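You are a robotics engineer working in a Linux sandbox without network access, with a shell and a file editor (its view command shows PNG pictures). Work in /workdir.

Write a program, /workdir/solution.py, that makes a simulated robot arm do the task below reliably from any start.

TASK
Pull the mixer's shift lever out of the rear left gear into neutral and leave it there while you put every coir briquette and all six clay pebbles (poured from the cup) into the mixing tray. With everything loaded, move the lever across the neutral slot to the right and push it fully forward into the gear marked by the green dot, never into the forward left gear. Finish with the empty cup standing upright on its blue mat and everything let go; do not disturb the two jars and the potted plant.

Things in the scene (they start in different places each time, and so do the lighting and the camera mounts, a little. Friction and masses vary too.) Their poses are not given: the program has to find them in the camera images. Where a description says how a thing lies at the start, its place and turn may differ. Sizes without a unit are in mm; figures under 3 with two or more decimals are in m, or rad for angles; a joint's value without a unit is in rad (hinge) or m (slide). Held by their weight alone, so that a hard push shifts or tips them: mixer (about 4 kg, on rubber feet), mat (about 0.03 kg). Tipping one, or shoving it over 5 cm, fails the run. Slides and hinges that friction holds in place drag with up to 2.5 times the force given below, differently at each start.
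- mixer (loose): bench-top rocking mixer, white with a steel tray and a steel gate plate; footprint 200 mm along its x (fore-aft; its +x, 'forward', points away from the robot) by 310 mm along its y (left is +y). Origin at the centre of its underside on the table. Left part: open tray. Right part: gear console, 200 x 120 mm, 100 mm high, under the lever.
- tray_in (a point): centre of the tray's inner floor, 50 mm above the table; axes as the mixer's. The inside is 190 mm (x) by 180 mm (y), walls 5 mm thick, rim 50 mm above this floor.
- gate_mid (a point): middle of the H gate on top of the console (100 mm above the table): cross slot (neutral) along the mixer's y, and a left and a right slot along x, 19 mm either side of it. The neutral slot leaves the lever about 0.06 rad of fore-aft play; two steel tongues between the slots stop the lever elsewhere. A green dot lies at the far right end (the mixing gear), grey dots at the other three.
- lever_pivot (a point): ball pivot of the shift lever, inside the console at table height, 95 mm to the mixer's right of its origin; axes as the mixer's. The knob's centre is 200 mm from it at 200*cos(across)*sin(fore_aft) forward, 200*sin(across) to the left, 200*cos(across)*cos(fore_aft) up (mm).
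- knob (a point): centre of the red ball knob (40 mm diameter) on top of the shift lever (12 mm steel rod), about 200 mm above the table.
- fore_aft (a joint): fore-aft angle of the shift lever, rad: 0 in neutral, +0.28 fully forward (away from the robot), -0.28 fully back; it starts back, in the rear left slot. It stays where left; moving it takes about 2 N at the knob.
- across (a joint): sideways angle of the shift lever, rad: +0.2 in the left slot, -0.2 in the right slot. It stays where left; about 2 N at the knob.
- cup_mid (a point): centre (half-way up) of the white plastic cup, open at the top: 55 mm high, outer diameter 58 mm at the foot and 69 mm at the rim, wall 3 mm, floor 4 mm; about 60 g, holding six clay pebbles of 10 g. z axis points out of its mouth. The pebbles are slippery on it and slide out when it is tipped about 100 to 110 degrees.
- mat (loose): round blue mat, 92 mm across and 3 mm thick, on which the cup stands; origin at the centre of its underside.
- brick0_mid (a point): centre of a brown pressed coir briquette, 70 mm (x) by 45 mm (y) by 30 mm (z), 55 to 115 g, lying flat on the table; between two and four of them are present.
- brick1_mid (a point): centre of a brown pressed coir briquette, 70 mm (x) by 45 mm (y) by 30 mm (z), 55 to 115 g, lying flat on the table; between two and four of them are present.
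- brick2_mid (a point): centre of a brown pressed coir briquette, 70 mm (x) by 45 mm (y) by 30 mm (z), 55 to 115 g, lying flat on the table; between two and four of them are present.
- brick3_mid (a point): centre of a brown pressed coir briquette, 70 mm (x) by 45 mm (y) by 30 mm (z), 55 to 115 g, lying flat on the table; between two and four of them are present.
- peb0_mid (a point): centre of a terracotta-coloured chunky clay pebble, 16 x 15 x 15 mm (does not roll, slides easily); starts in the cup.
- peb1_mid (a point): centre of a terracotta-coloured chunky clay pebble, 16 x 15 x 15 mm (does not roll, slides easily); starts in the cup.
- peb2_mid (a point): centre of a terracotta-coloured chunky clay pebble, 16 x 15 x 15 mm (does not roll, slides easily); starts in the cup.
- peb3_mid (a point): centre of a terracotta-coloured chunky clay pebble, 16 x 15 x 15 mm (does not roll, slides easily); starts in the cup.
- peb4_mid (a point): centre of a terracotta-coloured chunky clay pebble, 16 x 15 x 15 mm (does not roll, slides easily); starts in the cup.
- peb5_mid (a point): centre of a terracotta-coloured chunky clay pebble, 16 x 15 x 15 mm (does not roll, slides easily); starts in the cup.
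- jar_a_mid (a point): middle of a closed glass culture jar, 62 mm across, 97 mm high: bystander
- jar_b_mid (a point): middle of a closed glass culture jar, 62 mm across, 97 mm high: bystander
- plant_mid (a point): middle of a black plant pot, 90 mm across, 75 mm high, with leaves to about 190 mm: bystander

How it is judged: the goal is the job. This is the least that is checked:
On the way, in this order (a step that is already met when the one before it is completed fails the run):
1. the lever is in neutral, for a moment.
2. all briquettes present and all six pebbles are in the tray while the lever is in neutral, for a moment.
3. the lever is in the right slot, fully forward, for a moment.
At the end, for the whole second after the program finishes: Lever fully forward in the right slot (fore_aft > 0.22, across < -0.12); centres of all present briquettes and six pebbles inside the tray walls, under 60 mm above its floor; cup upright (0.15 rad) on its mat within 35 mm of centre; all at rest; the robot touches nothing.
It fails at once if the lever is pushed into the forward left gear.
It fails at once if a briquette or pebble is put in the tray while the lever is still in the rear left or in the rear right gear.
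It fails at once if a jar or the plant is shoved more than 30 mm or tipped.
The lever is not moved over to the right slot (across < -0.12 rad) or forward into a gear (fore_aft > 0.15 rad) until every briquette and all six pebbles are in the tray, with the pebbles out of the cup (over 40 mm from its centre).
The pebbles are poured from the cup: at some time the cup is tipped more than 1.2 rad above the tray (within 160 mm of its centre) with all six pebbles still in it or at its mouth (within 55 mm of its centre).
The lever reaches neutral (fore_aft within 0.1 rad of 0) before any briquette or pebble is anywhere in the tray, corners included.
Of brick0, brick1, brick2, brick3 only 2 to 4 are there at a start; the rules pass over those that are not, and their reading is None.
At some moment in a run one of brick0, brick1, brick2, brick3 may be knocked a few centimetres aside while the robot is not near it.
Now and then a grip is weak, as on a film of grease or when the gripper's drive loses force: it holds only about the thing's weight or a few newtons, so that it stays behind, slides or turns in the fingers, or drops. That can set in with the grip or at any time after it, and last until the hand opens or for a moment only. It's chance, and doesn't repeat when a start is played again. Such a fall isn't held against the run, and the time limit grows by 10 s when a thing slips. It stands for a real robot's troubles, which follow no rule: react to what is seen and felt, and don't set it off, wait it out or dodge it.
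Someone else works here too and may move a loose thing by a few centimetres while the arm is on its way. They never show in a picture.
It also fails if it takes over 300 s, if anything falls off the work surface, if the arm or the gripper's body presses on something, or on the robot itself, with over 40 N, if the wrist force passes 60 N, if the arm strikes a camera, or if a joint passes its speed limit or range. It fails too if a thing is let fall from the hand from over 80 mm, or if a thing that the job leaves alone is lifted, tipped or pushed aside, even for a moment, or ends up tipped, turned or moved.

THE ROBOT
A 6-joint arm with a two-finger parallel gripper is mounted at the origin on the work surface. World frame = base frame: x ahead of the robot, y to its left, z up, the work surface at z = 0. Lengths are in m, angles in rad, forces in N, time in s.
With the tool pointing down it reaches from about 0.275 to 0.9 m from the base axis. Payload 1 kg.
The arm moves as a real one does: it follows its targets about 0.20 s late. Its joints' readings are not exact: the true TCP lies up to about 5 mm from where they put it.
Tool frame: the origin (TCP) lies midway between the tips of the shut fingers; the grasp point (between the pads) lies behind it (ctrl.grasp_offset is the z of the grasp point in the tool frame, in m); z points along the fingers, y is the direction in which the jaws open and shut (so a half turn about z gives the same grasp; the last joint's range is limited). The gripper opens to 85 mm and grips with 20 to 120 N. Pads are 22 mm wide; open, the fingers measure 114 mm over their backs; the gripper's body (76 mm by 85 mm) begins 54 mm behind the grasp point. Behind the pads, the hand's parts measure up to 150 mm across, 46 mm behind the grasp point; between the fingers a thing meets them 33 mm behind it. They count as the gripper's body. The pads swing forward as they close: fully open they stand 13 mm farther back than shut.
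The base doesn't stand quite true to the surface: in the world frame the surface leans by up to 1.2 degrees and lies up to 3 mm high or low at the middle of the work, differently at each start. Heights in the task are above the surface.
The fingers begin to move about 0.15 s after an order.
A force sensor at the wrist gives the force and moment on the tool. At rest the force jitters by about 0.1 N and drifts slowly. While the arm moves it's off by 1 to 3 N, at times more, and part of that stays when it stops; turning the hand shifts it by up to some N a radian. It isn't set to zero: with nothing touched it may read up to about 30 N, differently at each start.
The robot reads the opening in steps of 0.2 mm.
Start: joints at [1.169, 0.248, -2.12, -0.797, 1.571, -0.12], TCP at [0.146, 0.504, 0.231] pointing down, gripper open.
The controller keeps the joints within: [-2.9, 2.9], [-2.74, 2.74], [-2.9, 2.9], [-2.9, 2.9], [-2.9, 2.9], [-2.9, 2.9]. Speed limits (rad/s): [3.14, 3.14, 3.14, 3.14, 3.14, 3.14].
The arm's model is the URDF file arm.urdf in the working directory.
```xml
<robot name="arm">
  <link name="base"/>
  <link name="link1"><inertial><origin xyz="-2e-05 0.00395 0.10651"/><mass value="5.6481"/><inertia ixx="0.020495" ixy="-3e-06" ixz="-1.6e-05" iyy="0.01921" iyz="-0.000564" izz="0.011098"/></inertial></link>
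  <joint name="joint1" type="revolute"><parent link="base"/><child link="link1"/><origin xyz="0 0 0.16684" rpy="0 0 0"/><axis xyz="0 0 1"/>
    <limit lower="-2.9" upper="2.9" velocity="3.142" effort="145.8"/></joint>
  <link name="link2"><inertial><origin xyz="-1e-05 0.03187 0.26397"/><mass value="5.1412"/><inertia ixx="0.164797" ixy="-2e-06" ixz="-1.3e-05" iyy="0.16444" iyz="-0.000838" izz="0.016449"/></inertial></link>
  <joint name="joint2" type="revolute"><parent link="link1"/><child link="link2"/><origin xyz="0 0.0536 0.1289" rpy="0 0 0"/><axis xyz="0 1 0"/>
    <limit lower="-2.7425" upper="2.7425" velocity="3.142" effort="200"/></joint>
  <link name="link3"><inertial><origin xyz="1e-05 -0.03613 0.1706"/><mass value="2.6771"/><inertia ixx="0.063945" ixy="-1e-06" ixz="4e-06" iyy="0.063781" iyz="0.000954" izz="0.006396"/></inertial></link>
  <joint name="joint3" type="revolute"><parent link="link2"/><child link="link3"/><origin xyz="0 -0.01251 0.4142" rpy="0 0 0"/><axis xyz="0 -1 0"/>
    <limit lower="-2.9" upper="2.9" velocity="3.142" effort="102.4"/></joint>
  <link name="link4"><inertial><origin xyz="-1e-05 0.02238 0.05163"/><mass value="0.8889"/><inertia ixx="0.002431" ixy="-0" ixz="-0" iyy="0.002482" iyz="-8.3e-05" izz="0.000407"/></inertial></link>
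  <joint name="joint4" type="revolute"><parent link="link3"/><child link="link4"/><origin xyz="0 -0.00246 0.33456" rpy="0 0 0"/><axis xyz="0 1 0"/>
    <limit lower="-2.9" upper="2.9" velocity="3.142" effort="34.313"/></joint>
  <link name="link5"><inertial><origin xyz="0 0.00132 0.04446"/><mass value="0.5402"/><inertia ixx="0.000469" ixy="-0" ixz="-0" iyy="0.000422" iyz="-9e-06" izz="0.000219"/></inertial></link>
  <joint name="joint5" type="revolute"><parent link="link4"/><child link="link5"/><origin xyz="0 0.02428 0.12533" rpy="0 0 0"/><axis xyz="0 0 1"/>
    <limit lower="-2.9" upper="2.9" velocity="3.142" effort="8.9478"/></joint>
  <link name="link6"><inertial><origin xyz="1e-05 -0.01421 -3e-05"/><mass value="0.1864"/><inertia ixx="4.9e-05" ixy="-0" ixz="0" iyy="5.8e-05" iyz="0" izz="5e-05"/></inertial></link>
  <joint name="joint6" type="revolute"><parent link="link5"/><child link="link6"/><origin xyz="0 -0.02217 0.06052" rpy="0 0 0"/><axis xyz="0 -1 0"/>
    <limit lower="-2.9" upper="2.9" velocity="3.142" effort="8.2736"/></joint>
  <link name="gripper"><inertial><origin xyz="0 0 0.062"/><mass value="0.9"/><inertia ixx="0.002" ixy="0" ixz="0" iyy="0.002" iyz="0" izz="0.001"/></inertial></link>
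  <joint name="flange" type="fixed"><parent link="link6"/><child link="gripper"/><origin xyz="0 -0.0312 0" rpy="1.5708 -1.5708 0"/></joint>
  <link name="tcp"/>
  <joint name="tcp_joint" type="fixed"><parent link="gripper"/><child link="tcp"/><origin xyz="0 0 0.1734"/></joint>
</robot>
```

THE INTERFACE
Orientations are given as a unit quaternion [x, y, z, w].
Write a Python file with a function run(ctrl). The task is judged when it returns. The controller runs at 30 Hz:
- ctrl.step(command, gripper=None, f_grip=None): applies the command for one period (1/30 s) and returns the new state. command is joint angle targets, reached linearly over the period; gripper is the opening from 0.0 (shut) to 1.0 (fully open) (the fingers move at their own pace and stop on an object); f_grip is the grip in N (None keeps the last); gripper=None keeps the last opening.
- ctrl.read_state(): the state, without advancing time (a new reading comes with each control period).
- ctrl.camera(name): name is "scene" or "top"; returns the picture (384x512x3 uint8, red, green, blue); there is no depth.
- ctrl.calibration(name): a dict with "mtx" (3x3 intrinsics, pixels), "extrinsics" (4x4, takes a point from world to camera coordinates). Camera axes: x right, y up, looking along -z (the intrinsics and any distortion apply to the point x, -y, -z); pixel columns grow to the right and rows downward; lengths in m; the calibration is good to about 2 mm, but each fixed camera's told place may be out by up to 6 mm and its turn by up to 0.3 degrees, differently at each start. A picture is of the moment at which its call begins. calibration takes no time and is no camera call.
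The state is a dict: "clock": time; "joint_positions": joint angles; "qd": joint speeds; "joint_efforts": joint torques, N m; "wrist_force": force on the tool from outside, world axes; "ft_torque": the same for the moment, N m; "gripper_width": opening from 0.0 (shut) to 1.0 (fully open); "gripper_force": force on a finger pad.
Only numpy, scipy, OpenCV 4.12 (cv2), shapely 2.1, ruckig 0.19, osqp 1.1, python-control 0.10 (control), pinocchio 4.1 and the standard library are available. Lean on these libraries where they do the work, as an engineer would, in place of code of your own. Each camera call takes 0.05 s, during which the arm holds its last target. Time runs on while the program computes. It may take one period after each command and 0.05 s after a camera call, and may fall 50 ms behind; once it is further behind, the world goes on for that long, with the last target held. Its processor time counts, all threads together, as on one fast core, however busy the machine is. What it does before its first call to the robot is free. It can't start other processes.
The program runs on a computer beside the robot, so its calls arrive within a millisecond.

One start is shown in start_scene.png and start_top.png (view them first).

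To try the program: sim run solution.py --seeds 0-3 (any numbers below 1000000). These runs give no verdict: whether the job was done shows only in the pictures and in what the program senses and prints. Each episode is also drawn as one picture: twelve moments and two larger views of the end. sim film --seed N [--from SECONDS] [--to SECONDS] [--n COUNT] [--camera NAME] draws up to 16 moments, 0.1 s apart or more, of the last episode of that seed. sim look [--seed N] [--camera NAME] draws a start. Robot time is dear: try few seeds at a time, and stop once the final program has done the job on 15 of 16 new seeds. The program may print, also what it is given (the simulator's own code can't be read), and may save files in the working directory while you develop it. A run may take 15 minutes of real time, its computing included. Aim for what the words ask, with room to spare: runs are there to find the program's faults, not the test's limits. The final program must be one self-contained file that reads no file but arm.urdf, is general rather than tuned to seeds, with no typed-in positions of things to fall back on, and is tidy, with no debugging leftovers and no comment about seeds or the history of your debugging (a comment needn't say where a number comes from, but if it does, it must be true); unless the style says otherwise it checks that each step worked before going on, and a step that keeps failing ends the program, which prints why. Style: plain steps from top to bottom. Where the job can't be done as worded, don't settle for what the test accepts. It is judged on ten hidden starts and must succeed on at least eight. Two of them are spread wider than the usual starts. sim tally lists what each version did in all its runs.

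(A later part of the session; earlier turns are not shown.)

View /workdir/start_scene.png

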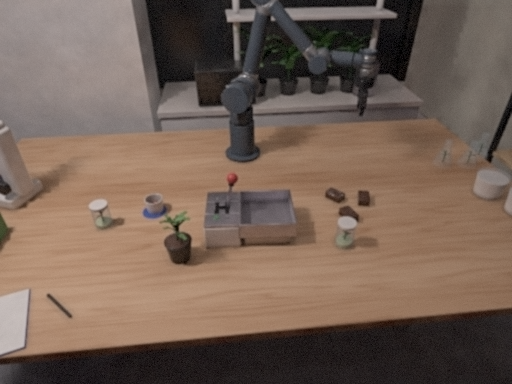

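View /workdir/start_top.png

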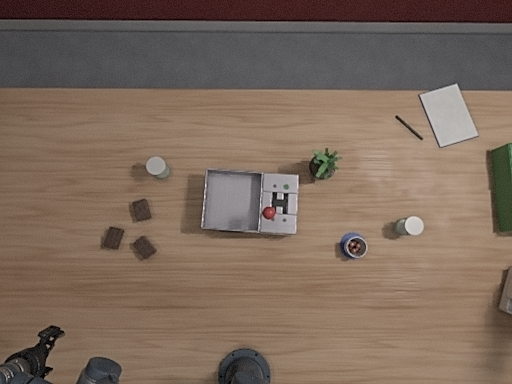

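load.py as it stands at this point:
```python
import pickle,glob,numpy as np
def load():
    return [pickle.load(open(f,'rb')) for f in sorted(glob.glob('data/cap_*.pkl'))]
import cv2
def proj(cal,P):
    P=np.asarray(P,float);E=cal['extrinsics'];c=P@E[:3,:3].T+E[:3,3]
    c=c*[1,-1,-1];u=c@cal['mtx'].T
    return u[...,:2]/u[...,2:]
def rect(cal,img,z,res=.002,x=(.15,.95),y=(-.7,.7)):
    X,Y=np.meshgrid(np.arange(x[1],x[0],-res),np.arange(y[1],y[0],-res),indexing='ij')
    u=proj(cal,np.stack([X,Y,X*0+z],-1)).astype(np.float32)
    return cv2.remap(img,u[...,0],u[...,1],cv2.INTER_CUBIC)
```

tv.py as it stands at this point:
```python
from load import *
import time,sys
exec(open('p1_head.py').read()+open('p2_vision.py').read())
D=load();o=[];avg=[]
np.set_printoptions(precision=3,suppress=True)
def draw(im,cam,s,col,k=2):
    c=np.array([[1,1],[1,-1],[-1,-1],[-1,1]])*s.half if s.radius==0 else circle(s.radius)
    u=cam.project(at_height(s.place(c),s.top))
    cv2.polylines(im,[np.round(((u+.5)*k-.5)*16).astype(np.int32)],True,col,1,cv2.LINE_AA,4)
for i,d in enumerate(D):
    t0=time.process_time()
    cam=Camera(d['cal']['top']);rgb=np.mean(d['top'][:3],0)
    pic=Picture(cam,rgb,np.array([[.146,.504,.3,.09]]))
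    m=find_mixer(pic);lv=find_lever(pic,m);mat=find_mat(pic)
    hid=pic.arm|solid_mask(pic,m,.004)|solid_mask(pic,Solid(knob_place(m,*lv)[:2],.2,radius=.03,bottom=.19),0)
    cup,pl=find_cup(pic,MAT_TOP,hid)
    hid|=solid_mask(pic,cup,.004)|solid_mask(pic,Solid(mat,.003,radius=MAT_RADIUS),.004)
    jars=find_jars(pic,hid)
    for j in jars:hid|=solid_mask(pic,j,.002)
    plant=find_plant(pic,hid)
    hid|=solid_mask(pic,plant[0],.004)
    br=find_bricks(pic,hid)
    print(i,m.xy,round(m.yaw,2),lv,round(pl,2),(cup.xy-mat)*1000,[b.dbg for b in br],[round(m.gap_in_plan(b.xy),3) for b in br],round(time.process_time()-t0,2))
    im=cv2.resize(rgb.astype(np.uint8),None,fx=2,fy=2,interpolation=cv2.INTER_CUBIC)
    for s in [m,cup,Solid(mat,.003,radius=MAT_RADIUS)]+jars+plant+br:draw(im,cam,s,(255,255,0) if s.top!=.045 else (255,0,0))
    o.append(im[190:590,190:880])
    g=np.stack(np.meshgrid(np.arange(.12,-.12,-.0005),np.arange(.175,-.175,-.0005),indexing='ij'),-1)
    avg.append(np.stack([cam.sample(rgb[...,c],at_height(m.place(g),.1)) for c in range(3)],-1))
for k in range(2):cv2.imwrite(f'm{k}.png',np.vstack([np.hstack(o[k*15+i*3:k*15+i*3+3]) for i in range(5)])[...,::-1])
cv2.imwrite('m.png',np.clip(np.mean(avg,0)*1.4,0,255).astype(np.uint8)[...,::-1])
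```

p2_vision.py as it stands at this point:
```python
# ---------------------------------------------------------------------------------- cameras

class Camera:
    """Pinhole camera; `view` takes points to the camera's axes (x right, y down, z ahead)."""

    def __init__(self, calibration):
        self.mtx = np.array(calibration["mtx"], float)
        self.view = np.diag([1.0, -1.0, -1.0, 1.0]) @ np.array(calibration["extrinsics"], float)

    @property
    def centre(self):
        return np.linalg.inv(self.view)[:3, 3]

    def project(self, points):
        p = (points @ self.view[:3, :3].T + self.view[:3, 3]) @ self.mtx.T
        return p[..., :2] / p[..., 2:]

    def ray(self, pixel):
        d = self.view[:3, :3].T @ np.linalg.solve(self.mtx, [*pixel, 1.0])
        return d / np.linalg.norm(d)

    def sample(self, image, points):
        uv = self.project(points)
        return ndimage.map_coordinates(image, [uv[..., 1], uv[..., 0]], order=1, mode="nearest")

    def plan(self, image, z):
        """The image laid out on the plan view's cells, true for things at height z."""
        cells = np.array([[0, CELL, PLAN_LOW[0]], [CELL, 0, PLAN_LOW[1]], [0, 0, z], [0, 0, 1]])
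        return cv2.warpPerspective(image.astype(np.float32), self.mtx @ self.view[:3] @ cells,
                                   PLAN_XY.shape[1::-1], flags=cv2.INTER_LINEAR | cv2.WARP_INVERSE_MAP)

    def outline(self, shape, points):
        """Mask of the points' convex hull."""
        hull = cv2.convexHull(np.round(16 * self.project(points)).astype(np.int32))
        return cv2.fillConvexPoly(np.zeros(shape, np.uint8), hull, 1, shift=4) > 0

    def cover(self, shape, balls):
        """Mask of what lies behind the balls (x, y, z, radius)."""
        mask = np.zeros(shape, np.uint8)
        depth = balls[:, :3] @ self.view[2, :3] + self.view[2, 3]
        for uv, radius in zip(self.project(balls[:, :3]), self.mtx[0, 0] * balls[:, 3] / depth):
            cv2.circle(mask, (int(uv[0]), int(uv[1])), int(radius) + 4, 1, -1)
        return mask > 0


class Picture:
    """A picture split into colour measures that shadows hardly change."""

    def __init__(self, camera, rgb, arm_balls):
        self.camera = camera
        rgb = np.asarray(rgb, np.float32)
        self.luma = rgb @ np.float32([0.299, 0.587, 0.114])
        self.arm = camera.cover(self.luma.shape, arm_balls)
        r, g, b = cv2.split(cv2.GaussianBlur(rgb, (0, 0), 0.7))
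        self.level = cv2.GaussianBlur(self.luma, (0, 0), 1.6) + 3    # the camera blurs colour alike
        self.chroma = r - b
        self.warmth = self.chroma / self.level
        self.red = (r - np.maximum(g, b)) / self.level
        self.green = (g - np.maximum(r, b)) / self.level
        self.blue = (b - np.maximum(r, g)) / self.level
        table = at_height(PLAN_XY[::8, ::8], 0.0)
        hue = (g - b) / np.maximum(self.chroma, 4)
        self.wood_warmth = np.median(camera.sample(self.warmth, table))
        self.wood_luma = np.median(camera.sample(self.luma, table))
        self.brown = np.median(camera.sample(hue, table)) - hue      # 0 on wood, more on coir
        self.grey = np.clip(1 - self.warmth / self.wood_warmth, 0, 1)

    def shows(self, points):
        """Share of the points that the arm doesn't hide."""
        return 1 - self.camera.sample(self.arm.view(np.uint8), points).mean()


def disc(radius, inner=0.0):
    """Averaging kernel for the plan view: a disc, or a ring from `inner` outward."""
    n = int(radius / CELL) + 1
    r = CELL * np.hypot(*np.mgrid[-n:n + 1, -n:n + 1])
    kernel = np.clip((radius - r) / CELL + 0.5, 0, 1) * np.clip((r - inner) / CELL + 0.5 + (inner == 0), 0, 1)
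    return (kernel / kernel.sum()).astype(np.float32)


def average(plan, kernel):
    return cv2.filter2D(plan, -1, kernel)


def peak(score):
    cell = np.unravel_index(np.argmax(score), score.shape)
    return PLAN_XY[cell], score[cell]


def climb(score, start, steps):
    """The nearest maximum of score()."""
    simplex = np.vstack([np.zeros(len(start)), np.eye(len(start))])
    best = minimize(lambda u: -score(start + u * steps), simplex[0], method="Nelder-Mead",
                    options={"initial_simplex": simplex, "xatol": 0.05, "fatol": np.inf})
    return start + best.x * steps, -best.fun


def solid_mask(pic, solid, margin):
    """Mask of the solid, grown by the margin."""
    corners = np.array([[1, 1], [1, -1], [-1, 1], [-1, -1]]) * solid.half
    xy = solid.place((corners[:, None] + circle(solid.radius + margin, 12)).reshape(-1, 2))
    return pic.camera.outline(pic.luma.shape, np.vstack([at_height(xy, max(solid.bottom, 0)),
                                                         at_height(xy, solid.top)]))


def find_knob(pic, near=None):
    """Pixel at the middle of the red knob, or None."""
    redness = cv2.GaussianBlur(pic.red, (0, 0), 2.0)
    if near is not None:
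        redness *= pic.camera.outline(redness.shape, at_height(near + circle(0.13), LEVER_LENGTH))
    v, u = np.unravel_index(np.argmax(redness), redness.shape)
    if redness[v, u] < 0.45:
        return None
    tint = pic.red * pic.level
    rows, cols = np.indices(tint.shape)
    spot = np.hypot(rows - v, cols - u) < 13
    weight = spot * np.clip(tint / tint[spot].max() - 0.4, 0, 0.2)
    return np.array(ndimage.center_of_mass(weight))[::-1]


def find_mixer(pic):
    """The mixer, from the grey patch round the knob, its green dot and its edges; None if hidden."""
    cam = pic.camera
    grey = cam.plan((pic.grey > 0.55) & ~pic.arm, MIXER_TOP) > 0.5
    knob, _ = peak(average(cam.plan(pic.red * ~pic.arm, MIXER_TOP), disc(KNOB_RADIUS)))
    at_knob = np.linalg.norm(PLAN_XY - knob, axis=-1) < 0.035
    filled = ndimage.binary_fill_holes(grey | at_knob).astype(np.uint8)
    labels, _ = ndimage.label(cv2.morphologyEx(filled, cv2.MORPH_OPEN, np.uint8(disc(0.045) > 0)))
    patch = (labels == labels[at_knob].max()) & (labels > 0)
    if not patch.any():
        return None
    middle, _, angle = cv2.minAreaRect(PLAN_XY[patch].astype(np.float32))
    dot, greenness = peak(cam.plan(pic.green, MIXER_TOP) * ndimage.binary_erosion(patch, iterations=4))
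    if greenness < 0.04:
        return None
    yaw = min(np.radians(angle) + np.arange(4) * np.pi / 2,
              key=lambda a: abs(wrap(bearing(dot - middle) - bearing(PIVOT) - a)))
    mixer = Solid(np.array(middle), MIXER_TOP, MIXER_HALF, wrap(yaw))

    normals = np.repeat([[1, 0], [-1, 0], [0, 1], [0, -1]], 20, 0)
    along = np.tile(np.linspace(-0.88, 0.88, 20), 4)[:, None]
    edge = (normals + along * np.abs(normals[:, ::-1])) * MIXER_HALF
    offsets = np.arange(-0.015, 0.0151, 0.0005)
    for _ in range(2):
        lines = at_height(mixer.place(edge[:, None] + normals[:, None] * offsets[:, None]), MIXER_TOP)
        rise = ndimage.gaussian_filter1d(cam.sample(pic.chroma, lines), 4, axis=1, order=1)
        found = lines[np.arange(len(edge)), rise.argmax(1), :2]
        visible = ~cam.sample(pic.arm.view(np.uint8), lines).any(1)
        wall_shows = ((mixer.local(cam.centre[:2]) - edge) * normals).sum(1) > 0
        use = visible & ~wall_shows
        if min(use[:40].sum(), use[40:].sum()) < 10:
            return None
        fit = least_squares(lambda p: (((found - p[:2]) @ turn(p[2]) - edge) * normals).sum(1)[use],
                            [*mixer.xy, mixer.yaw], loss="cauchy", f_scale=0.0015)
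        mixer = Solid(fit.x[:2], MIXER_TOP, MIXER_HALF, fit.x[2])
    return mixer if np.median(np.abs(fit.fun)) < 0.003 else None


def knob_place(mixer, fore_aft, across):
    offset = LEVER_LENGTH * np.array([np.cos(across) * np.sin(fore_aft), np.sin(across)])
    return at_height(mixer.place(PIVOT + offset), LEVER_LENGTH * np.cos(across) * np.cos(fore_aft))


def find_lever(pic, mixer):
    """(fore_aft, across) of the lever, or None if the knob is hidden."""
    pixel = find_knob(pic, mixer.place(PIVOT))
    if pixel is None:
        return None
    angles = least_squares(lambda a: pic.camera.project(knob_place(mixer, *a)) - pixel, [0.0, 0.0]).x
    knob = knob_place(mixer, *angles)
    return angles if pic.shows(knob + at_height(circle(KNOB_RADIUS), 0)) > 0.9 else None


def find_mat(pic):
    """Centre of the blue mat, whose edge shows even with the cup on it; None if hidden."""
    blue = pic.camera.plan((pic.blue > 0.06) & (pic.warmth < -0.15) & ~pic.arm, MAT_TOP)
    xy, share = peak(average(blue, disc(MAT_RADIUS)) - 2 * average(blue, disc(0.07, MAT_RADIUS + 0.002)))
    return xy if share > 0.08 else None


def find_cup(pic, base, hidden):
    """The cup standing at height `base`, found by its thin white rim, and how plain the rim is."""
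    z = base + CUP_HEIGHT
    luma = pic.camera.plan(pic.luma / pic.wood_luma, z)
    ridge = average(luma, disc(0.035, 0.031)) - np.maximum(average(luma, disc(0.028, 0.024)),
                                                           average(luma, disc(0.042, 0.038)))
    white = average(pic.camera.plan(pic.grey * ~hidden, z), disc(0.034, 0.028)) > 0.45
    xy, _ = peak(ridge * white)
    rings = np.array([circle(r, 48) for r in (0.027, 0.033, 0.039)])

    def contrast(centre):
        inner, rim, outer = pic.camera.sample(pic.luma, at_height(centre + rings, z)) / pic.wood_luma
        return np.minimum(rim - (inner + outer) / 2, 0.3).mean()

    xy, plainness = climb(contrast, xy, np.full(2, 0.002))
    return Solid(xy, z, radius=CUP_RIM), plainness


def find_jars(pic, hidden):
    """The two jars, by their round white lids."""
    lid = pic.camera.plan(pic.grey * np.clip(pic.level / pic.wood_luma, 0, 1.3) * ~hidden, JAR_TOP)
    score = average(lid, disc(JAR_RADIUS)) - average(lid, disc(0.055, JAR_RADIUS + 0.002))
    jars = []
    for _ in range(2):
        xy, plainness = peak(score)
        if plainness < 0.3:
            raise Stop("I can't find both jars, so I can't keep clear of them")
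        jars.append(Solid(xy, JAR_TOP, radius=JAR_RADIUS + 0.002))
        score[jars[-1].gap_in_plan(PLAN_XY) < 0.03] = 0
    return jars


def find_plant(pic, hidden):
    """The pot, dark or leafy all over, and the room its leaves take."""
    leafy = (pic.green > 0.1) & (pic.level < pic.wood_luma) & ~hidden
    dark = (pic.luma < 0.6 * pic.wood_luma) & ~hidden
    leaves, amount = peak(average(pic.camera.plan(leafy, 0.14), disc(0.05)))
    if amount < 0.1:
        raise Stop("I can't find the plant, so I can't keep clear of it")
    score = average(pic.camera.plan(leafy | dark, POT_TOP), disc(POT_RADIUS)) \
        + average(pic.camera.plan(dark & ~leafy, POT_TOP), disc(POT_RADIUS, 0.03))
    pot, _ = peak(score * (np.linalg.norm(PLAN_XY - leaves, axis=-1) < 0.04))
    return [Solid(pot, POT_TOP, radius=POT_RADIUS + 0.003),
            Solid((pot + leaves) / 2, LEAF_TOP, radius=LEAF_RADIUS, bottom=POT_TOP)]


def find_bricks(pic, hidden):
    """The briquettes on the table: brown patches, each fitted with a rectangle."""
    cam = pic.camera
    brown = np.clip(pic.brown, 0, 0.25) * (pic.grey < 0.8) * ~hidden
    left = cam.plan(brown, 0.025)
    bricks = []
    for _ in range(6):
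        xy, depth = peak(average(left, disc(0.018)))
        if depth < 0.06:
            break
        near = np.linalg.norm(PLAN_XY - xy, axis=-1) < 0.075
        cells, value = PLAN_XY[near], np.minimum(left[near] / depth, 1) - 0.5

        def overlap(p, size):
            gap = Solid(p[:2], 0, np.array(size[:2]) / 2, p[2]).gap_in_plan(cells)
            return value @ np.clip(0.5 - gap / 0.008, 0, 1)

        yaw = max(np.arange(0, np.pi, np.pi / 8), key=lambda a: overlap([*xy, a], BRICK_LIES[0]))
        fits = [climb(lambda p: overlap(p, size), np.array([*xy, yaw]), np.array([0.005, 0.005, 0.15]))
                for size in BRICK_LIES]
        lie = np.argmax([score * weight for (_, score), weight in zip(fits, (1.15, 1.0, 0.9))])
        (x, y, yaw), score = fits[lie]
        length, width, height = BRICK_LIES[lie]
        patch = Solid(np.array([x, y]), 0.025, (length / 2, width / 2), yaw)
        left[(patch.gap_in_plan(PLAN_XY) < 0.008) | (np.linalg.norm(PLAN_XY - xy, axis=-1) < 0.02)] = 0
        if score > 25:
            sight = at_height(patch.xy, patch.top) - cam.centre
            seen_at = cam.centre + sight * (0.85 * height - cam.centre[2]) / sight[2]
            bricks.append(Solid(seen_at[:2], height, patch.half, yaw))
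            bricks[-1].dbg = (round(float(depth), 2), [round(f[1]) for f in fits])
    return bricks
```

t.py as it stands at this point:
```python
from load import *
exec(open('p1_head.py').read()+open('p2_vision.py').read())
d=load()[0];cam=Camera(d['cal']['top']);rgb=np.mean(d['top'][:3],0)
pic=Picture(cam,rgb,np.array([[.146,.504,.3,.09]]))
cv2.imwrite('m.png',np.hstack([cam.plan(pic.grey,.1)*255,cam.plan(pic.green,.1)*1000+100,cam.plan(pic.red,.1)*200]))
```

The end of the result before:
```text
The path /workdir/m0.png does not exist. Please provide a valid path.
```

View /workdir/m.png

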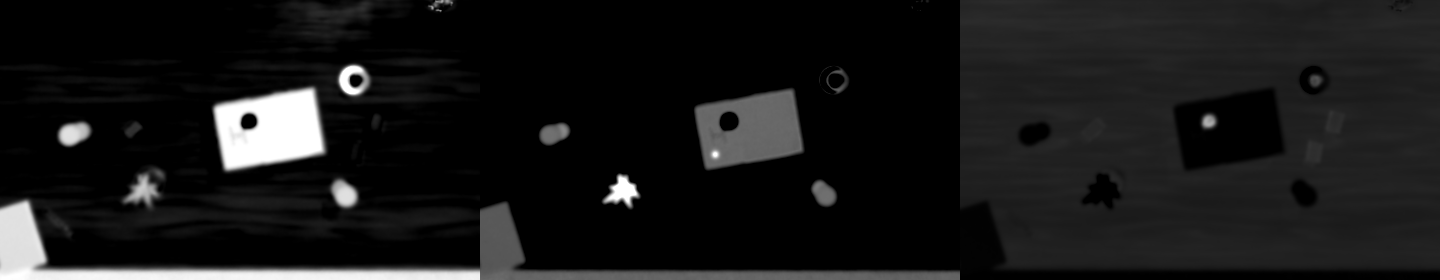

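```bash
cd /workdir; python - <<'E'
s=open('p2_vision.py').read()
a=s.index("    blue = pic.camera.plan(");b=s.index("def find_cup")
s=s[:a]+'''    blue = pic.camera.plan(np.clip(pic.blue - 0.03, 0, 0.08) / 0.08 * ~pic.arm, MAT_TOP)
    xy, share = peak(average(blue, disc(MAT_RADIUS - 0.002)) - 2 * average(blue, disc(0.07, MAT_RADIUS)))
    return xy if share > 0.08 else None


'''+s[b:]
s=s.replace("if score > 25","if score > 50")
open('p2_vision.py','w').write(s)
E
sed -i 's/\[round(m.gap_in_plan(b.xy),3) for b in br\]/np.array([m.gap_in_plan(b.xy) for b in br])/' tv.py; python tv.py
```

View /workdir/m0.png

View /workdir/m.png

```text
0 [0.527 0.087] 0.17 [-0.221  0.198] 0.22 [2.113 2.4  ] [(0.22, [86, 84, 69]), (0.22, [93, 86, 70]), (0.22, [92, 84, 70])] [0.269 0.109 0.187] 0.81
1 [ 0.63  -0.081] -0.2 [-0.257  0.174] 0.29 [10.585 12.117] [(0.16, [94, 90, 70]), (0.15, [90, 87, 70]), (0.15, [95, 86, 71]), (0.14, [97, 80, 72])] [0.368 0.083 0.107 0.331] 0.94
2 [0.603 0.015] -0.17 [-0.245  0.183] 0.27 [ 3.067 -2.644] [(0.21, [85, 85, 68]), (0.21, [88, 85, 70]), (0.21, [80, 79, 69])] [0.103 0.265 0.232] 0.62
3 [ 0.554 -0.009] 0.02 [-0.239  0.197] 0.3 [-9.781 11.638] [(0.21, [89, 81, 70]), (0.21, [84, 82, 70]), (0.2, [87, 87, 69]), (0.2, [85, 81, 70])] [0.177 0.191 0.327 0.186] 0.78
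4 [0.584 0.014] -0.18 [-0.219  0.176] 0.3 [3.784 8.142] [(0.19, [91, 82, 71]), (0.19, [84, 81, 68]), (0.18, [95, 89, 71]), (0.18, [88, 84, 70])] [0.167 0.254 0.242 0.145] 0.82
5 [0.584 0.028] -0.1 [-0.253  0.187] 0.3 [ 9. 12.] [(0.22, [87, 87, 69]), (0.22, [87, 84, 70])] [0.205 0.265] 0.81
6 [ 0.617 -0.029] -0.05 [-0.246  0.191] 0.28 [0.84  6.971] [(0.15, [98, 87, 71]), (0.13, [90, 83, 70]), (0.13, [96, 86, 70]), (0.13, [86, 82, 69])] [0.23  0.157 0.161 0.12 ] 0.72
7 [0.522 0.041] 0.11 [-0.224  0.177] 0.27 [-2.449  3.977] [(0.17, [90, 80, 70]), (0.17, [81, 82, 69])] [0.177 0.227] 0.56
8 [ 0.608 -0.02 ] 0.1 [-0.264  0.187] 0.3 [7. 9.] [(0.14, [88, 90, 69]), (0.14, [95, 90, 71])] [0.114 0.166] 0.63
9 [0.544 0.067] -0.11 [-0.262  0.184] 0.3 [-2.  3.] [(0.21, [82, 81, 69]), (0.21, [89, 85, 70]), (0.21, [93, 87, 70])] [0.152 0.087 0.292] 0.88
10 [ 0.571 -0.078] -0.15 [-0.24   0.183] 0.29 [-0.446  7.954] [(0.18, [88, 87, 70]), (0.16, [95, 89, 70]), (0.14, [90, 85, 71])] [0.13  0.157 0.331] 0.88
11 [ 0.478 -0.01 ] -0.19 [-0.23   0.169] 0.29 [-7.338  0.603] [(0.17, [86, 82, 69]), (0.17, [84, 84, 69]), (0.16, [83, 79, 70])] [0.17  0.312 0.168] 0.71
12 [0.539 0.013] -0.14 [-0.27   0.173] 0.3 [ 7.146 -5.574] [(0.21, [98, 83, 72]), (0.2, [99, 88, 71]), (0.2, [92, 84, 71]), (0.2, [98, 91, 71])] [0.297 0.135 0.16  0.19 ] 0.82
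13 [0.589 0.089] -0.1 [-0.251  0.19 ] 0.3 [ 3. 14.] [(0.17, [90, 83, 70]), (0.16, [91, 88, 69]), (0.15, [89, 89, 69])] [0.139 0.129 0.308] 0.8
14 [ 0.554 -0.008] 0.14 [-0.262  0.172] 0.3 [10.5   -1.576] [(0.23, [100, 88, 72]), (0.23, [96, 88, 71]), (0.22, [98, 91, 71])] [0.152 0.113 0.174] 0.61
15 [0.511 0.011] -0.07 [-0.229  0.179] 0.29 [7.474 2.362] [(0.23, [92, 85, 71]), (0.22, [86, 89, 69])] [0.192 0.118] 0.62
16 [0.567 0.054] -0.19 [-0.237  0.177] 0.3 [ 3. -9.] [(0.16, [90, 85, 70]), (0.16, [106, 90, 72])] [0.161 0.149] 0.65
17 [ 0.582 -0.022] -0.06 [-0.268  0.175] 0.29 [ 3.368 -2.856] [(0.16, [93, 85, 72]), (0.16, [98, 92, 71]), (0.16, [83, 85, 69])] [0.132 0.105 0.323] 0.69
18 [ 0.499 -0.029] -0.18 [-0.26   0.178] 0.26 [-2.684  6.799] [(0.25, [112, 95, 74]), (0.24, [110, 96, 74]), (0.24, [94, 90, 72])] [0.175 0.123 0.276] 0.88
19 [0.532 0.029] 0.01 [-0.261  0.175] 0.29 [-3.184 11.643] [(0.13, [103, 91, 71]), (0.12, [95, 91, 70])] [0.236 0.261] 0.85
20 [0.519 0.083] -0.18 [-0.232  0.178] 0.3 [-2.  6.] [(0.19, [85, 78, 69]), (0.14, [99, 84, 71]), (0.14, [106, 88, 72]), (0.14, [85, 79, 65])] [0.255 0.225 0.117 0.061] 1.0
21 [0.56  0.062] -0.17 [-0.228  0.187] 0.3 [ 7.017 -8.135] [(0.18, [101, 87, 71]), (0.13, [101, 91, 71]), (0.12, [98, 89, 71]), (0.12, [94, 87, 71])] [0.221 0.18  0.178 0.251] 0.76
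22 [ 0.578 -0.077] 0.05 [-0.231  0.189] 0.29 [9.017 6.087] [(0.24, [96, 89, 71]), (0.23, [90, 86, 71])] [0.075 0.386] 0.74
23 [0.531 0.071] -0.17 [-0.216  0.181] 0.29 [3.127 8.247] [(0.24, [95, 91, 72]), (0.24, [83, 82, 70])] [0.192 0.098] 0.59
24 [ 0.561 -0.049] -0.06 [-0.207  0.191] 0.29 [  3.01  -11.672] [(0.12, [87, 85, 70]), (0.12, [86, 81, 69]), (0.11, [93, 89, 70]), (0.11, [90, 86, 70]), (0.09, [26, 58, 39]), (0.09, [20, 54, 39])] [0.205 0.318 0.258 0.183 0.503 0.493] 0.92
Traceback (most recent call last):
  File "/workdir/tv.py", line 17, in <module>
    hid|=solid_mask(pic,cup,.004)|solid_mask(pic,Solid(mat,.003,radius=MAT_RADIUS),.004)
                                  ~~~~~~~~~~^^^^^^^^^^^^^^^^^^^^^^^^^^^^^^^^^^^^^^^^^^^^
  File "<string>", line 204, in solid_mask
  File "<string>", line 91, in place
TypeError: unsupported operand type(s) for +: 'NoneType' and 'float'
```

```text
The path /workdir/m0.png does not exist. Please provide a valid path.
```

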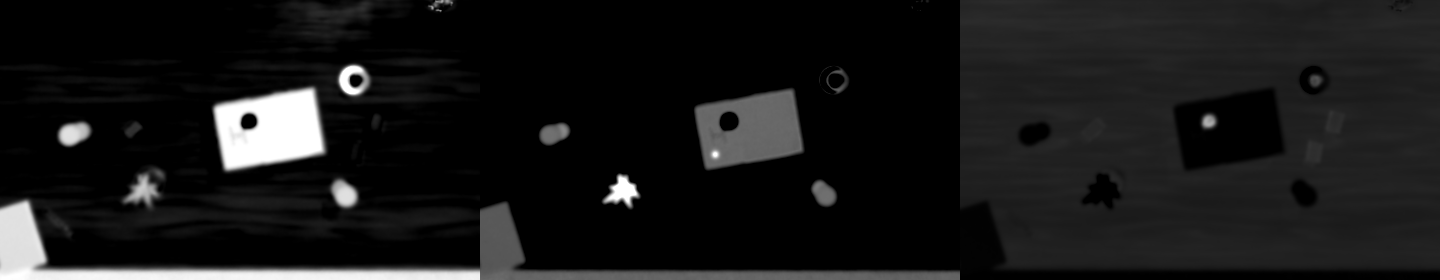

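```bash
cd /workdir; python - <<'E'
s=open('p2_vision.py').read()
a=s.index("def find_mat(");b=s.index("def find_cup")
s=s[:a]+'''def find_mat(pic, hidden):
    """Centre of the blue mat, whose edge shows even with the cup on it; None if hidden."""
    blue = pic.camera.plan(np.clip(pic.blue - 0.03, 0, 0.08) / 0.08 * ~hidden, MAT_TOP)
    spot, amount = peak(average(blue, disc(MAT_RADIUS)))
    if amount < 0.04:
        return None
    rings = np.array([circle(MAT_RADIUS + d, 48) for d in (-0.004, 0.004)])

    def edge(centre):
        inner, outer = pic.camera.sample(pic.chroma, at_height(centre + rings, MAT_TOP))
        return np.mean((outer - inner) * np.clip(0.3 - inner / 20, 0, 1))

    start = max(np.vstack([spot, spot + circle(0.007, 6), spot + circle(0.014, 12)]), key=edge)
    return climb(edge, start, np.full(2, 0.003))[0]


'''+s[b:]
s=s.replace("""    left = cam.plan(brown, 0.025)
""","""    left, tint = cam.plan(brown, 0.025), cam.plan(brown * pic.chroma, 0.025)
""").replace("""        cells, value = PLAN_XY[near], np.minimum(left[near] / depth, 1) - 0.5
""","""        core = np.linalg.norm(PLAN_XY - xy, axis=-1) < 0.012
        cells = PLAN_XY[near]
        value = np.minimum(tint[near] / tint[core].mean(), 1) * (left[near] > 0) - 0.5
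""").replace("(np.linalg.norm(PLAN_XY - xy, axis=-1) < 0.02)] = 0","core] = 0")
open('p2_vision.py','w').write(s)
s=open('tv.py').read()
s=s.replace(";mat=find_mat(pic)","").replace("    cup,pl=","    mat=find_mat(pic,hid)\n    cup,pl=")
open('tv.py','w').write(s)
E
python tv.py
```

```text
0 [0.527 0.087] 0.17 [-0.221  0.198] 0.22 [ 1.521 -2.907] [(0.22, [105, 90, 69]), (0.22, [104, 88, 69]), (0.22, [111, 91, 70])] [0.269 0.109 0.187] 0.78
1 [ 0.63  -0.081] -0.2 [-0.257  0.174] 0.29 [8.798 9.207] [(0.16, [104, 90, 68]), (0.15, [103, 90, 69]), (0.15, [117, 94, 71]), (0.14, [134, 97, 74])] [0.37  0.083 0.106 0.329] 0.95
2 [0.603 0.015] -0.17 [-0.245  0.183] 0.27 [-1.343  3.061] [(0.21, [110, 91, 68]), (0.21, [107, 90, 70]), (0.21, [119, 94, 71])] [0.104 0.264 0.233] 0.72
3 [ 0.554 -0.009] 0.02 [-0.239  0.197] 0.3 [-8.174  4.192] [(0.21, [106, 86, 68]), (0.21, [105, 91, 70]), (0.2, [114, 97, 71]), (0.2, [104, 88, 71])] [0.176 0.191 0.328 0.184] 0.87
4 [0.584 0.014] -0.18 [-0.219  0.176] 0.3 [0.763 9.269] [(0.19, [112, 90, 71]), (0.19, [98, 84, 66]), (0.18, [115, 96, 72]), (0.18, [108, 90, 70])] [0.167 0.255 0.243 0.145] 1.0
5 [0.584 0.028] -0.1 [-0.253  0.187] 0.3 [7.039 6.149] [(0.22, [106, 92, 69]), (0.22, [114, 94, 69])] [0.206 0.266] 1.0
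6 [ 0.617 -0.029] -0.05 [-0.246  0.191] 0.28 [-1.245  0.455] [(0.15, [105, 86, 68]), (0.13, [106, 89, 70]), (0.13, [113, 91, 69]), (0.13, [100, 87, 69])] [0.231 0.157 0.161 0.12 ] 0.74
7 [0.522 0.041] 0.11 [-0.224  0.177] 0.27 [-1.81   0.854] [(0.17, [104, 84, 69]), (0.17, [101, 89, 70])] [0.176 0.227] 0.49
8 [ 0.608 -0.02 ] 0.1 [-0.264  0.187] 0.3 [2.658 0.708] [(0.14, [106, 95, 70]), (0.14, [115, 97, 71])] [0.114 0.165] 0.76
9 [0.544 0.067] -0.11 [-0.262  0.184] 0.3 [-1.742  6.203] [(0.21, [94, 83, 67]), (0.21, [104, 89, 69]), (0.21, [112, 93, 71])] [0.152 0.086 0.292] 0.95
10 [ 0.571 -0.078] -0.15 [-0.24   0.183] 0.29 [-3.104 -0.248] [(0.18, [112, 95, 71]), (0.16, [121, 99, 72]), (0.14, [102, 89, 70]), (0.1, [18, 55, 41])] [0.129 0.158 0.331 0.469] 0.84
11 [ 0.478 -0.01 ] -0.19 [-0.23   0.169] 0.29 [-4.785  5.821] [(0.17, [104, 88, 70]), (0.17, [104, 89, 68]), (0.16, [99, 85, 70])] [0.17  0.312 0.168] 0.82
12 [0.539 0.013] -0.14 [-0.27   0.173] 0.3 [ 6.823 -3.051] [(0.21, [120, 91, 73]), (0.2, [115, 94, 71]), (0.2, [118, 94, 71]), (0.2, [114, 96, 72])] [0.296 0.134 0.16  0.189] 0.75
13 [0.589 0.089] -0.1 [-0.251  0.19 ] 0.3 [0.758 3.821] [(0.17, [124, 97, 70]), (0.16, [133, 104, 73]), (0.15, [101, 91, 69])] [0.139 0.131 0.308] 0.72
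14 [ 0.554 -0.008] 0.14 [-0.262  0.172] 0.3 [ 7.568 -4.415] [(0.23, [112, 92, 72]), (0.23, [111, 90, 70]), (0.22, [112, 94, 71])] [0.152 0.114 0.174] 0.71
15 [0.511 0.011] -0.07 [-0.229  0.179] 0.29 [ 4.568 -0.936] [(0.23, [112, 90, 71]), (0.22, [89, 85, 67])] [0.193 0.119] 0.58
16 [0.567 0.054] -0.19 [-0.237  0.177] 0.3 [-0.582 -2.936] [(0.16, [95, 85, 68]), (0.16, [121, 95, 72])] [0.161 0.149] 0.59
17 [ 0.582 -0.022] -0.06 [-0.268  0.175] 0.29 [-2.724 -6.745] [(0.16, [107, 90, 71]), (0.16, [107, 93, 70]), (0.16, [110, 95, 70])] [0.131 0.105 0.324] 0.6
18 [ 0.499 -0.029] -0.18 [-0.26   0.178] 0.26 [-3.443  1.241] [(0.25, [133, 102, 75]), (0.24, [125, 100, 74]), (0.24, [108, 95, 72])] [0.175 0.123 0.277] 0.69
19 [0.532 0.029] 0.01 [-0.261  0.175] 0.29 [-4.184  7.067] [(0.13, [107, 91, 69]), (0.12, [95, 86, 66])] [0.237 0.262] 0.64
20 [0.519 0.083] -0.18 [-0.232  0.178] 0.3 [-0.839  9.972] [(0.19, [113, 89, 68]), (0.14, [110, 88, 69]), (0.14, [123, 95, 72]), (0.14, [68, 62, 57])] [0.256 0.224 0.117 0.063] 0.85
21 [0.56  0.062] -0.17 [-0.228  0.187] 0.3 [ 2.827 -0.306] [(0.18, [111, 88, 68]), (0.13, [113, 96, 71]), (0.12, [110, 92, 70]), (0.12, [101, 88, 69])] [0.221 0.18  0.179 0.251] 0.65
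22 [ 0.578 -0.077] 0.05 [-0.231  0.189] 0.29 [6.735 1.521] [(0.24, [102, 88, 69]), (0.23, [99, 88, 70])] [0.076 0.387] 0.57
23 [0.531 0.071] -0.17 [-0.216  0.181] 0.29 [1.68  4.995] [(0.24, [111, 94, 72]), (0.24, [116, 96, 73])] [0.193 0.098] 0.53
24 [ 0.561 -0.049] -0.06 [-0.207  0.191] 0.29 [ 1.462 -3.326] [(0.12, [108, 93, 70]), (0.12, [107, 89, 69]), (0.11, [108, 92, 69]), (0.11, [101, 89, 70])] [0.204 0.317 0.257 0.183] 0.86
Traceback (most recent call last):
  File "/workdir/tv.py", line 18, in <module>
    hid|=solid_mask(pic,cup,.004)|solid_mask(pic,Solid(mat,.003,radius=MAT_RADIUS),.004)
                                  ~~~~~~~~~~^^^^^^^^^^^^^^^^^^^^^^^^^^^^^^^^^^^^^^^^^^^^
  File "<string>", line 204, in solid_mask
  File "<string>", line 91, in place
TypeError: unsupported operand type(s) for +: 'NoneType' and 'float'
```

```bash
cd /workdir; cat > t.py <<'E'
from load import *
exec(open('p1_head.py').read()+open('p2_vision.py').read())
np.set_printoptions(linewidth=220)
d=load()[25];cam=Camera(d['cal']['top']);rgb=np.mean(d['top'][:3],0)
pic=Picture(cam,rgb,np.array([[.146,.504,.3,.09]]))
c,_=find_cup(pic,.003,pic.arm);u,v=cam.project(at_height(c.xy,0)).astype(int)
print(rgb[v,u-18:u+18].T.astype(int));print((pic.blue[v,u-18:u+18]*100).astype(int))
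cv2.imwrite('m.png',cv2.resize(rgb[v-30:v+30,u-30:u+30,::-1].astype(np.uint8),None,fx=6,fy=6))
E
python t.py
```

View /workdir/m.png

```text
[[150 145 131  98 166 135  91  95  99  91  63  65  93  94  83  74  60 103 146 143 124 101  82 101 145 111  54  50  47  80  95  98  98  95  95 127]
 [130 127 116  86 157 126  82  85  88  78  47  45  70  68  57  49  34  76 117 113  95  77  64  89 138 106  49  45  40  70  82  83  82  78  78 108]
 [111 113 108  83 155 125  78  80  82  72  39  36  60  58  46  38  24  65 106 102  85  69  58  86 138 110  55  50  41  66  72  69  66  59  58  88]]
[-29 -24 -19 -13  -9  -9 -12 -15 -19 -24 -32 -39 -44 -47 -49 -50 -50 -48 -45 -43 -40 -34 -24 -14  -7  -2   0  -2 -10 -19 -27 -32 -35 -36 -36 -35]
```

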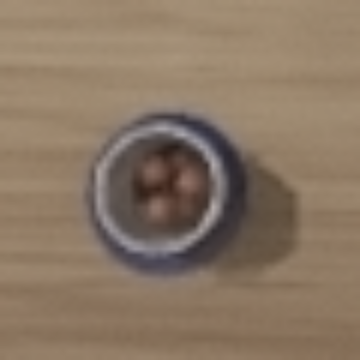

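```bash
cd /workdir; sed -i 's/^    cup,pl=.*/&\n    if mat is None: mat=cup.xy/' tv.py; sed -i 's/if score > 50/if score > 40/' p2_vision.py; python tv.py | tail -6
```

View /workdir/m1.png

View /workdir/m.png

```text
24 [ 0.561 -0.049] -0.06 [-0.207  0.191] 0.29 [ 1.462 -3.326] [(0.12, [108, 93, 70]), (0.12, [107, 89, 69]), (0.11, [108, 92, 69]), (0.11, [101, 89, 70]), (0.09, [13, 49, 35])] [0.204 0.317 0.257 0.183 0.5  ] 0.83
25 [ 0.496 -0.051] -0.01 [-0.256  0.184] 0.3 [0. 0.] [(0.24, [126, 97, 72]), (0.24, [112, 94, 72]), (0.24, [98, 82, 68]), (0.23, [111, 91, 72]), (0.07, [77, 59, 44])] [0.268 0.144 0.125 0.367 0.209] 0.96
26 [ 0.573 -0.009] 0.07 [-0.262  0.179] 0.25 [-4.377 -0.02 ] [(0.2, [107, 93, 70]), (0.17, [102, 89, 70])] [0.29  0.191] 0.53
27 [0.52  0.035] -0.08 [-0.269  0.18 ] 0.3 [5.442 8.208] [(0.22, [102, 86, 69]), (0.22, [109, 88, 70]), (0.22, [96, 87, 68])] [0.126 0.246 0.164] 0.79
28 [ 0.531 -0.011] -0.19 [-0.25   0.181] 0.3 [-4.04   9.117] [(0.24, [116, 98, 71]), (0.24, [100, 92, 69]), (0.23, [104, 91, 70])] [0.243 0.283 0.167] 0.68
29 [ 0.509 -0.015] -0.09 [-0.253  0.205] 0.29 [3.093 1.693] [(0.18, [113, 93, 71]), (0.17, [109, 88, 70])] [0.15  0.189] 0.54
```

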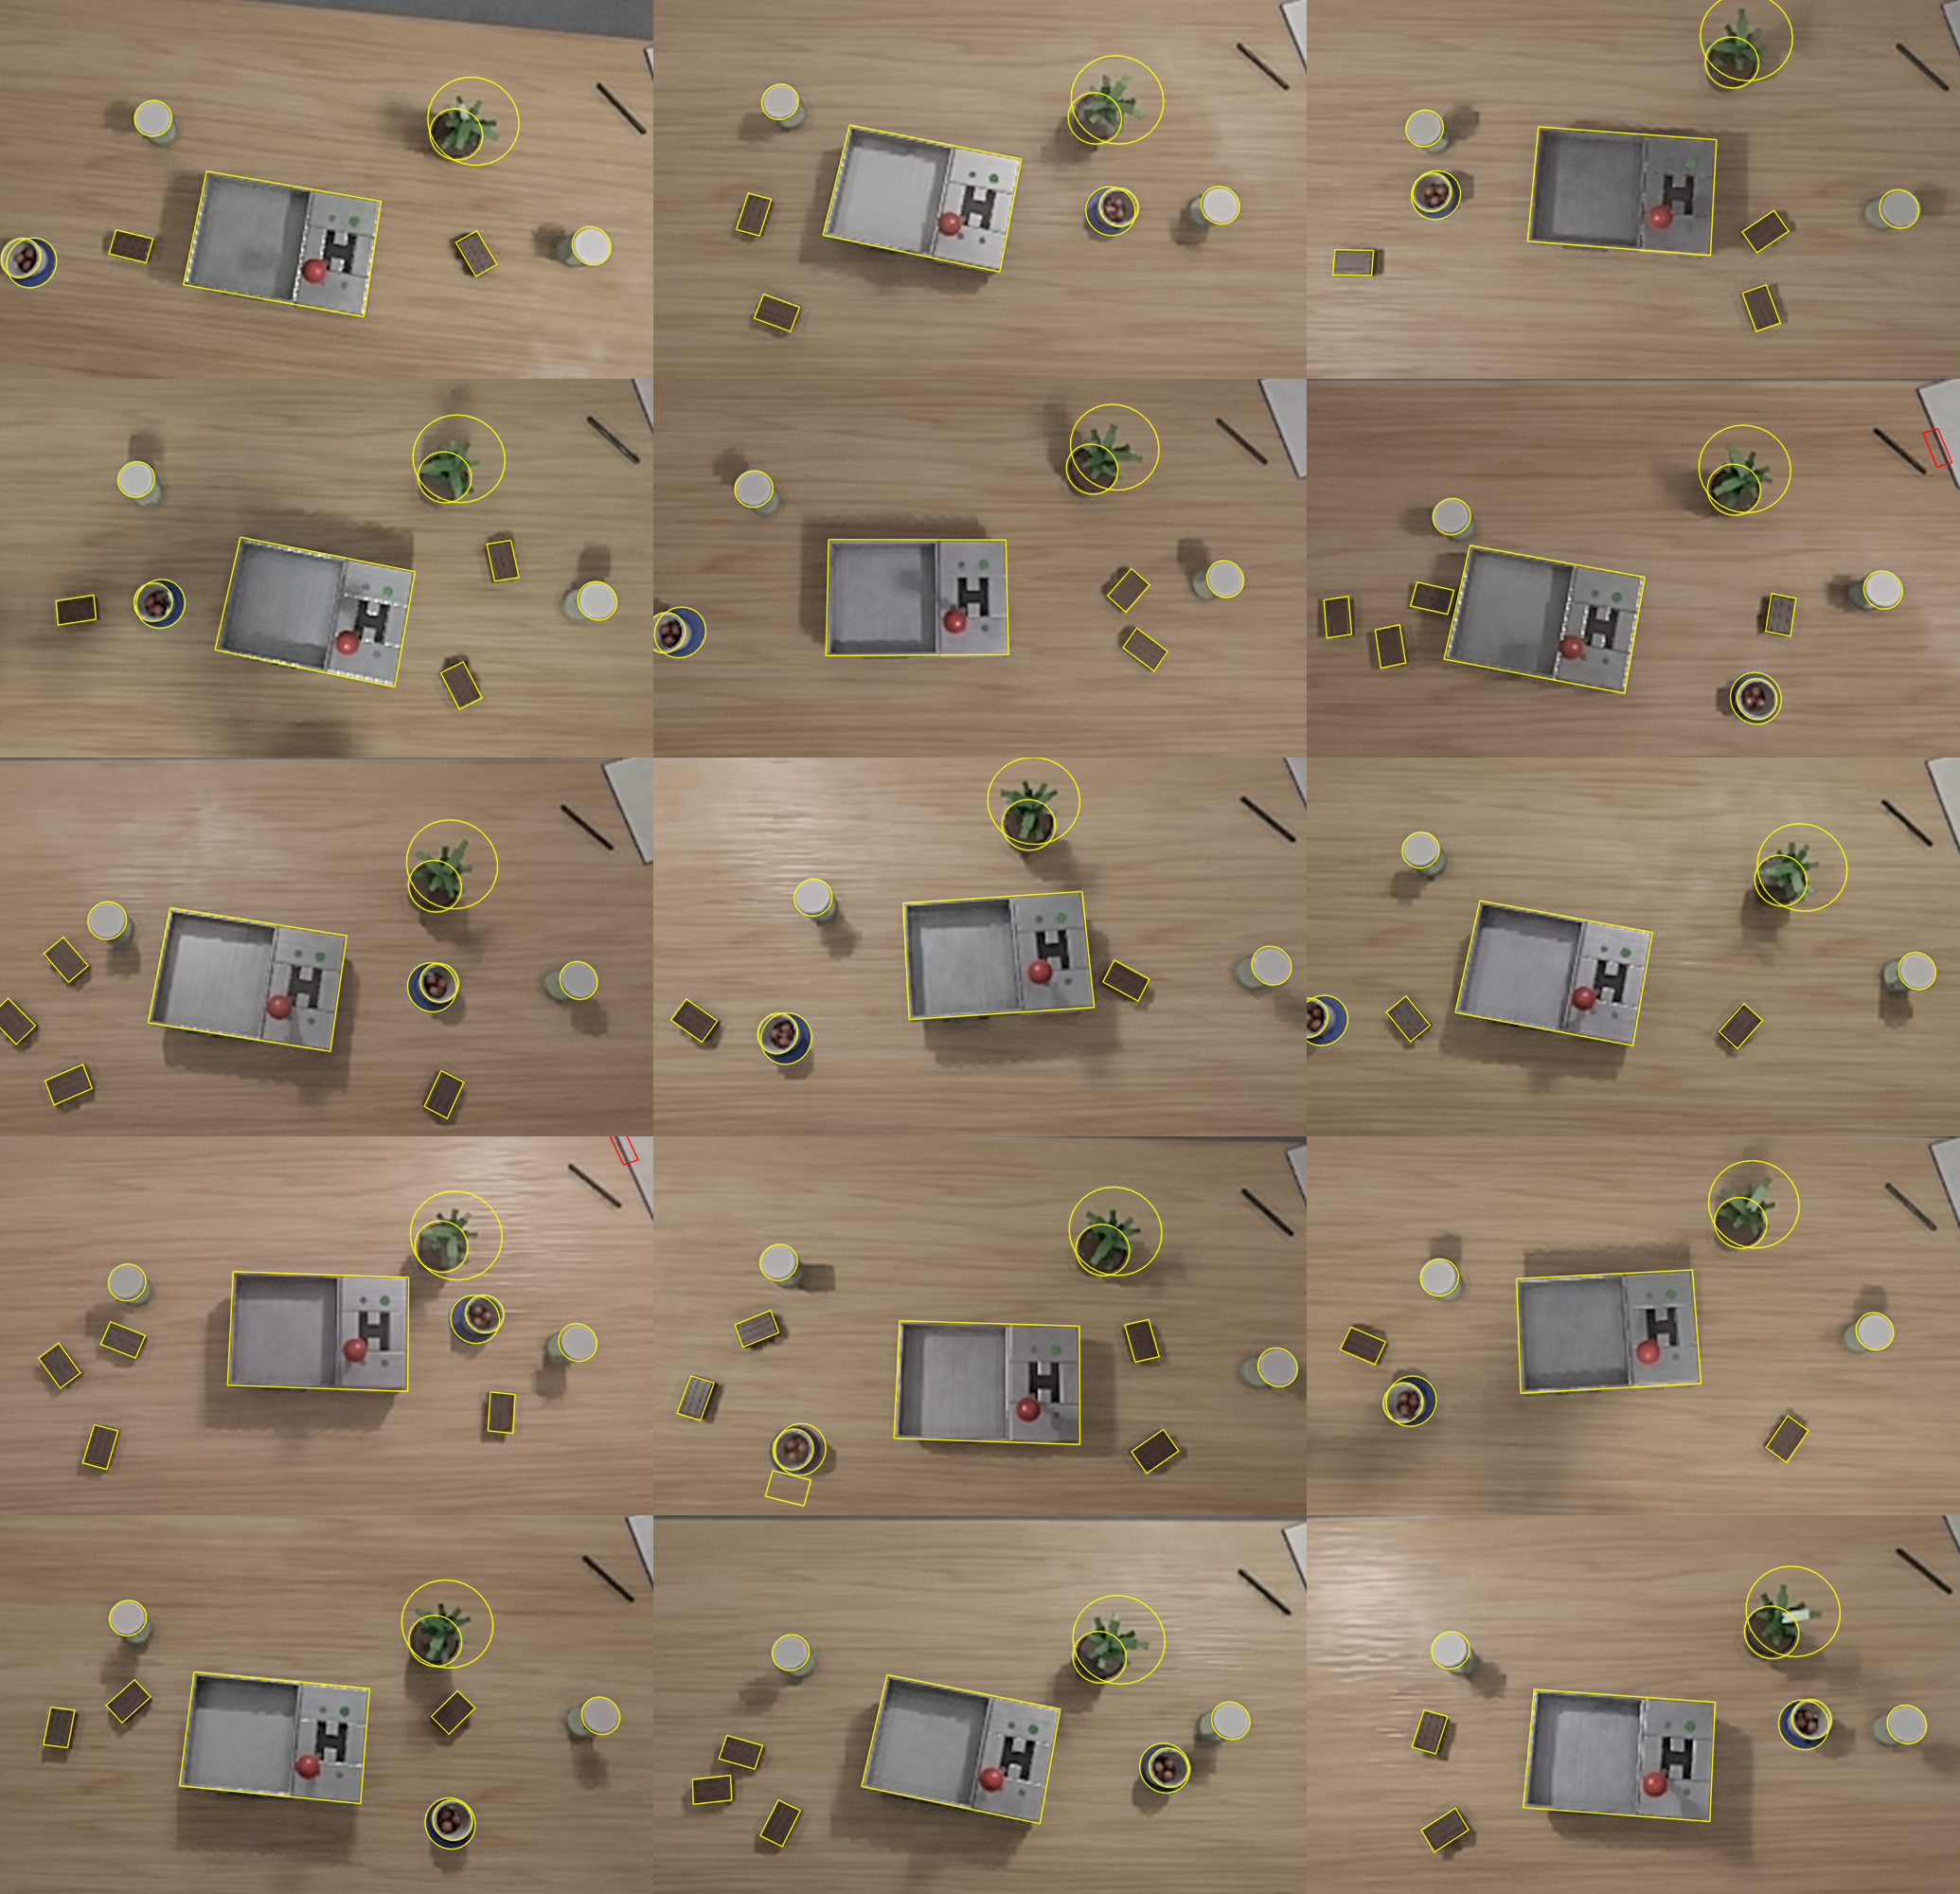

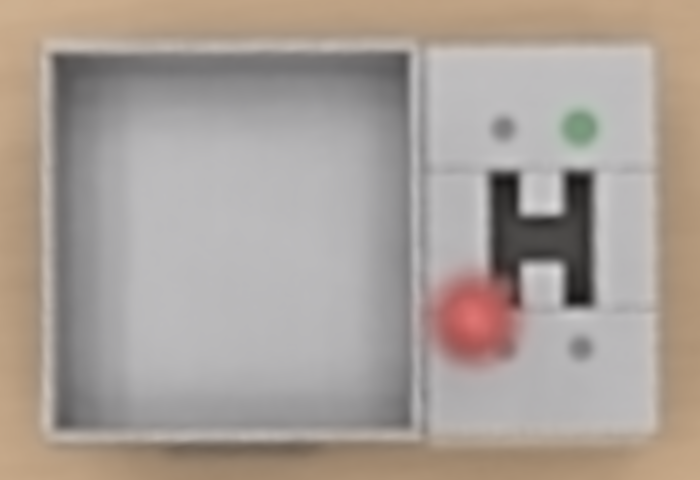

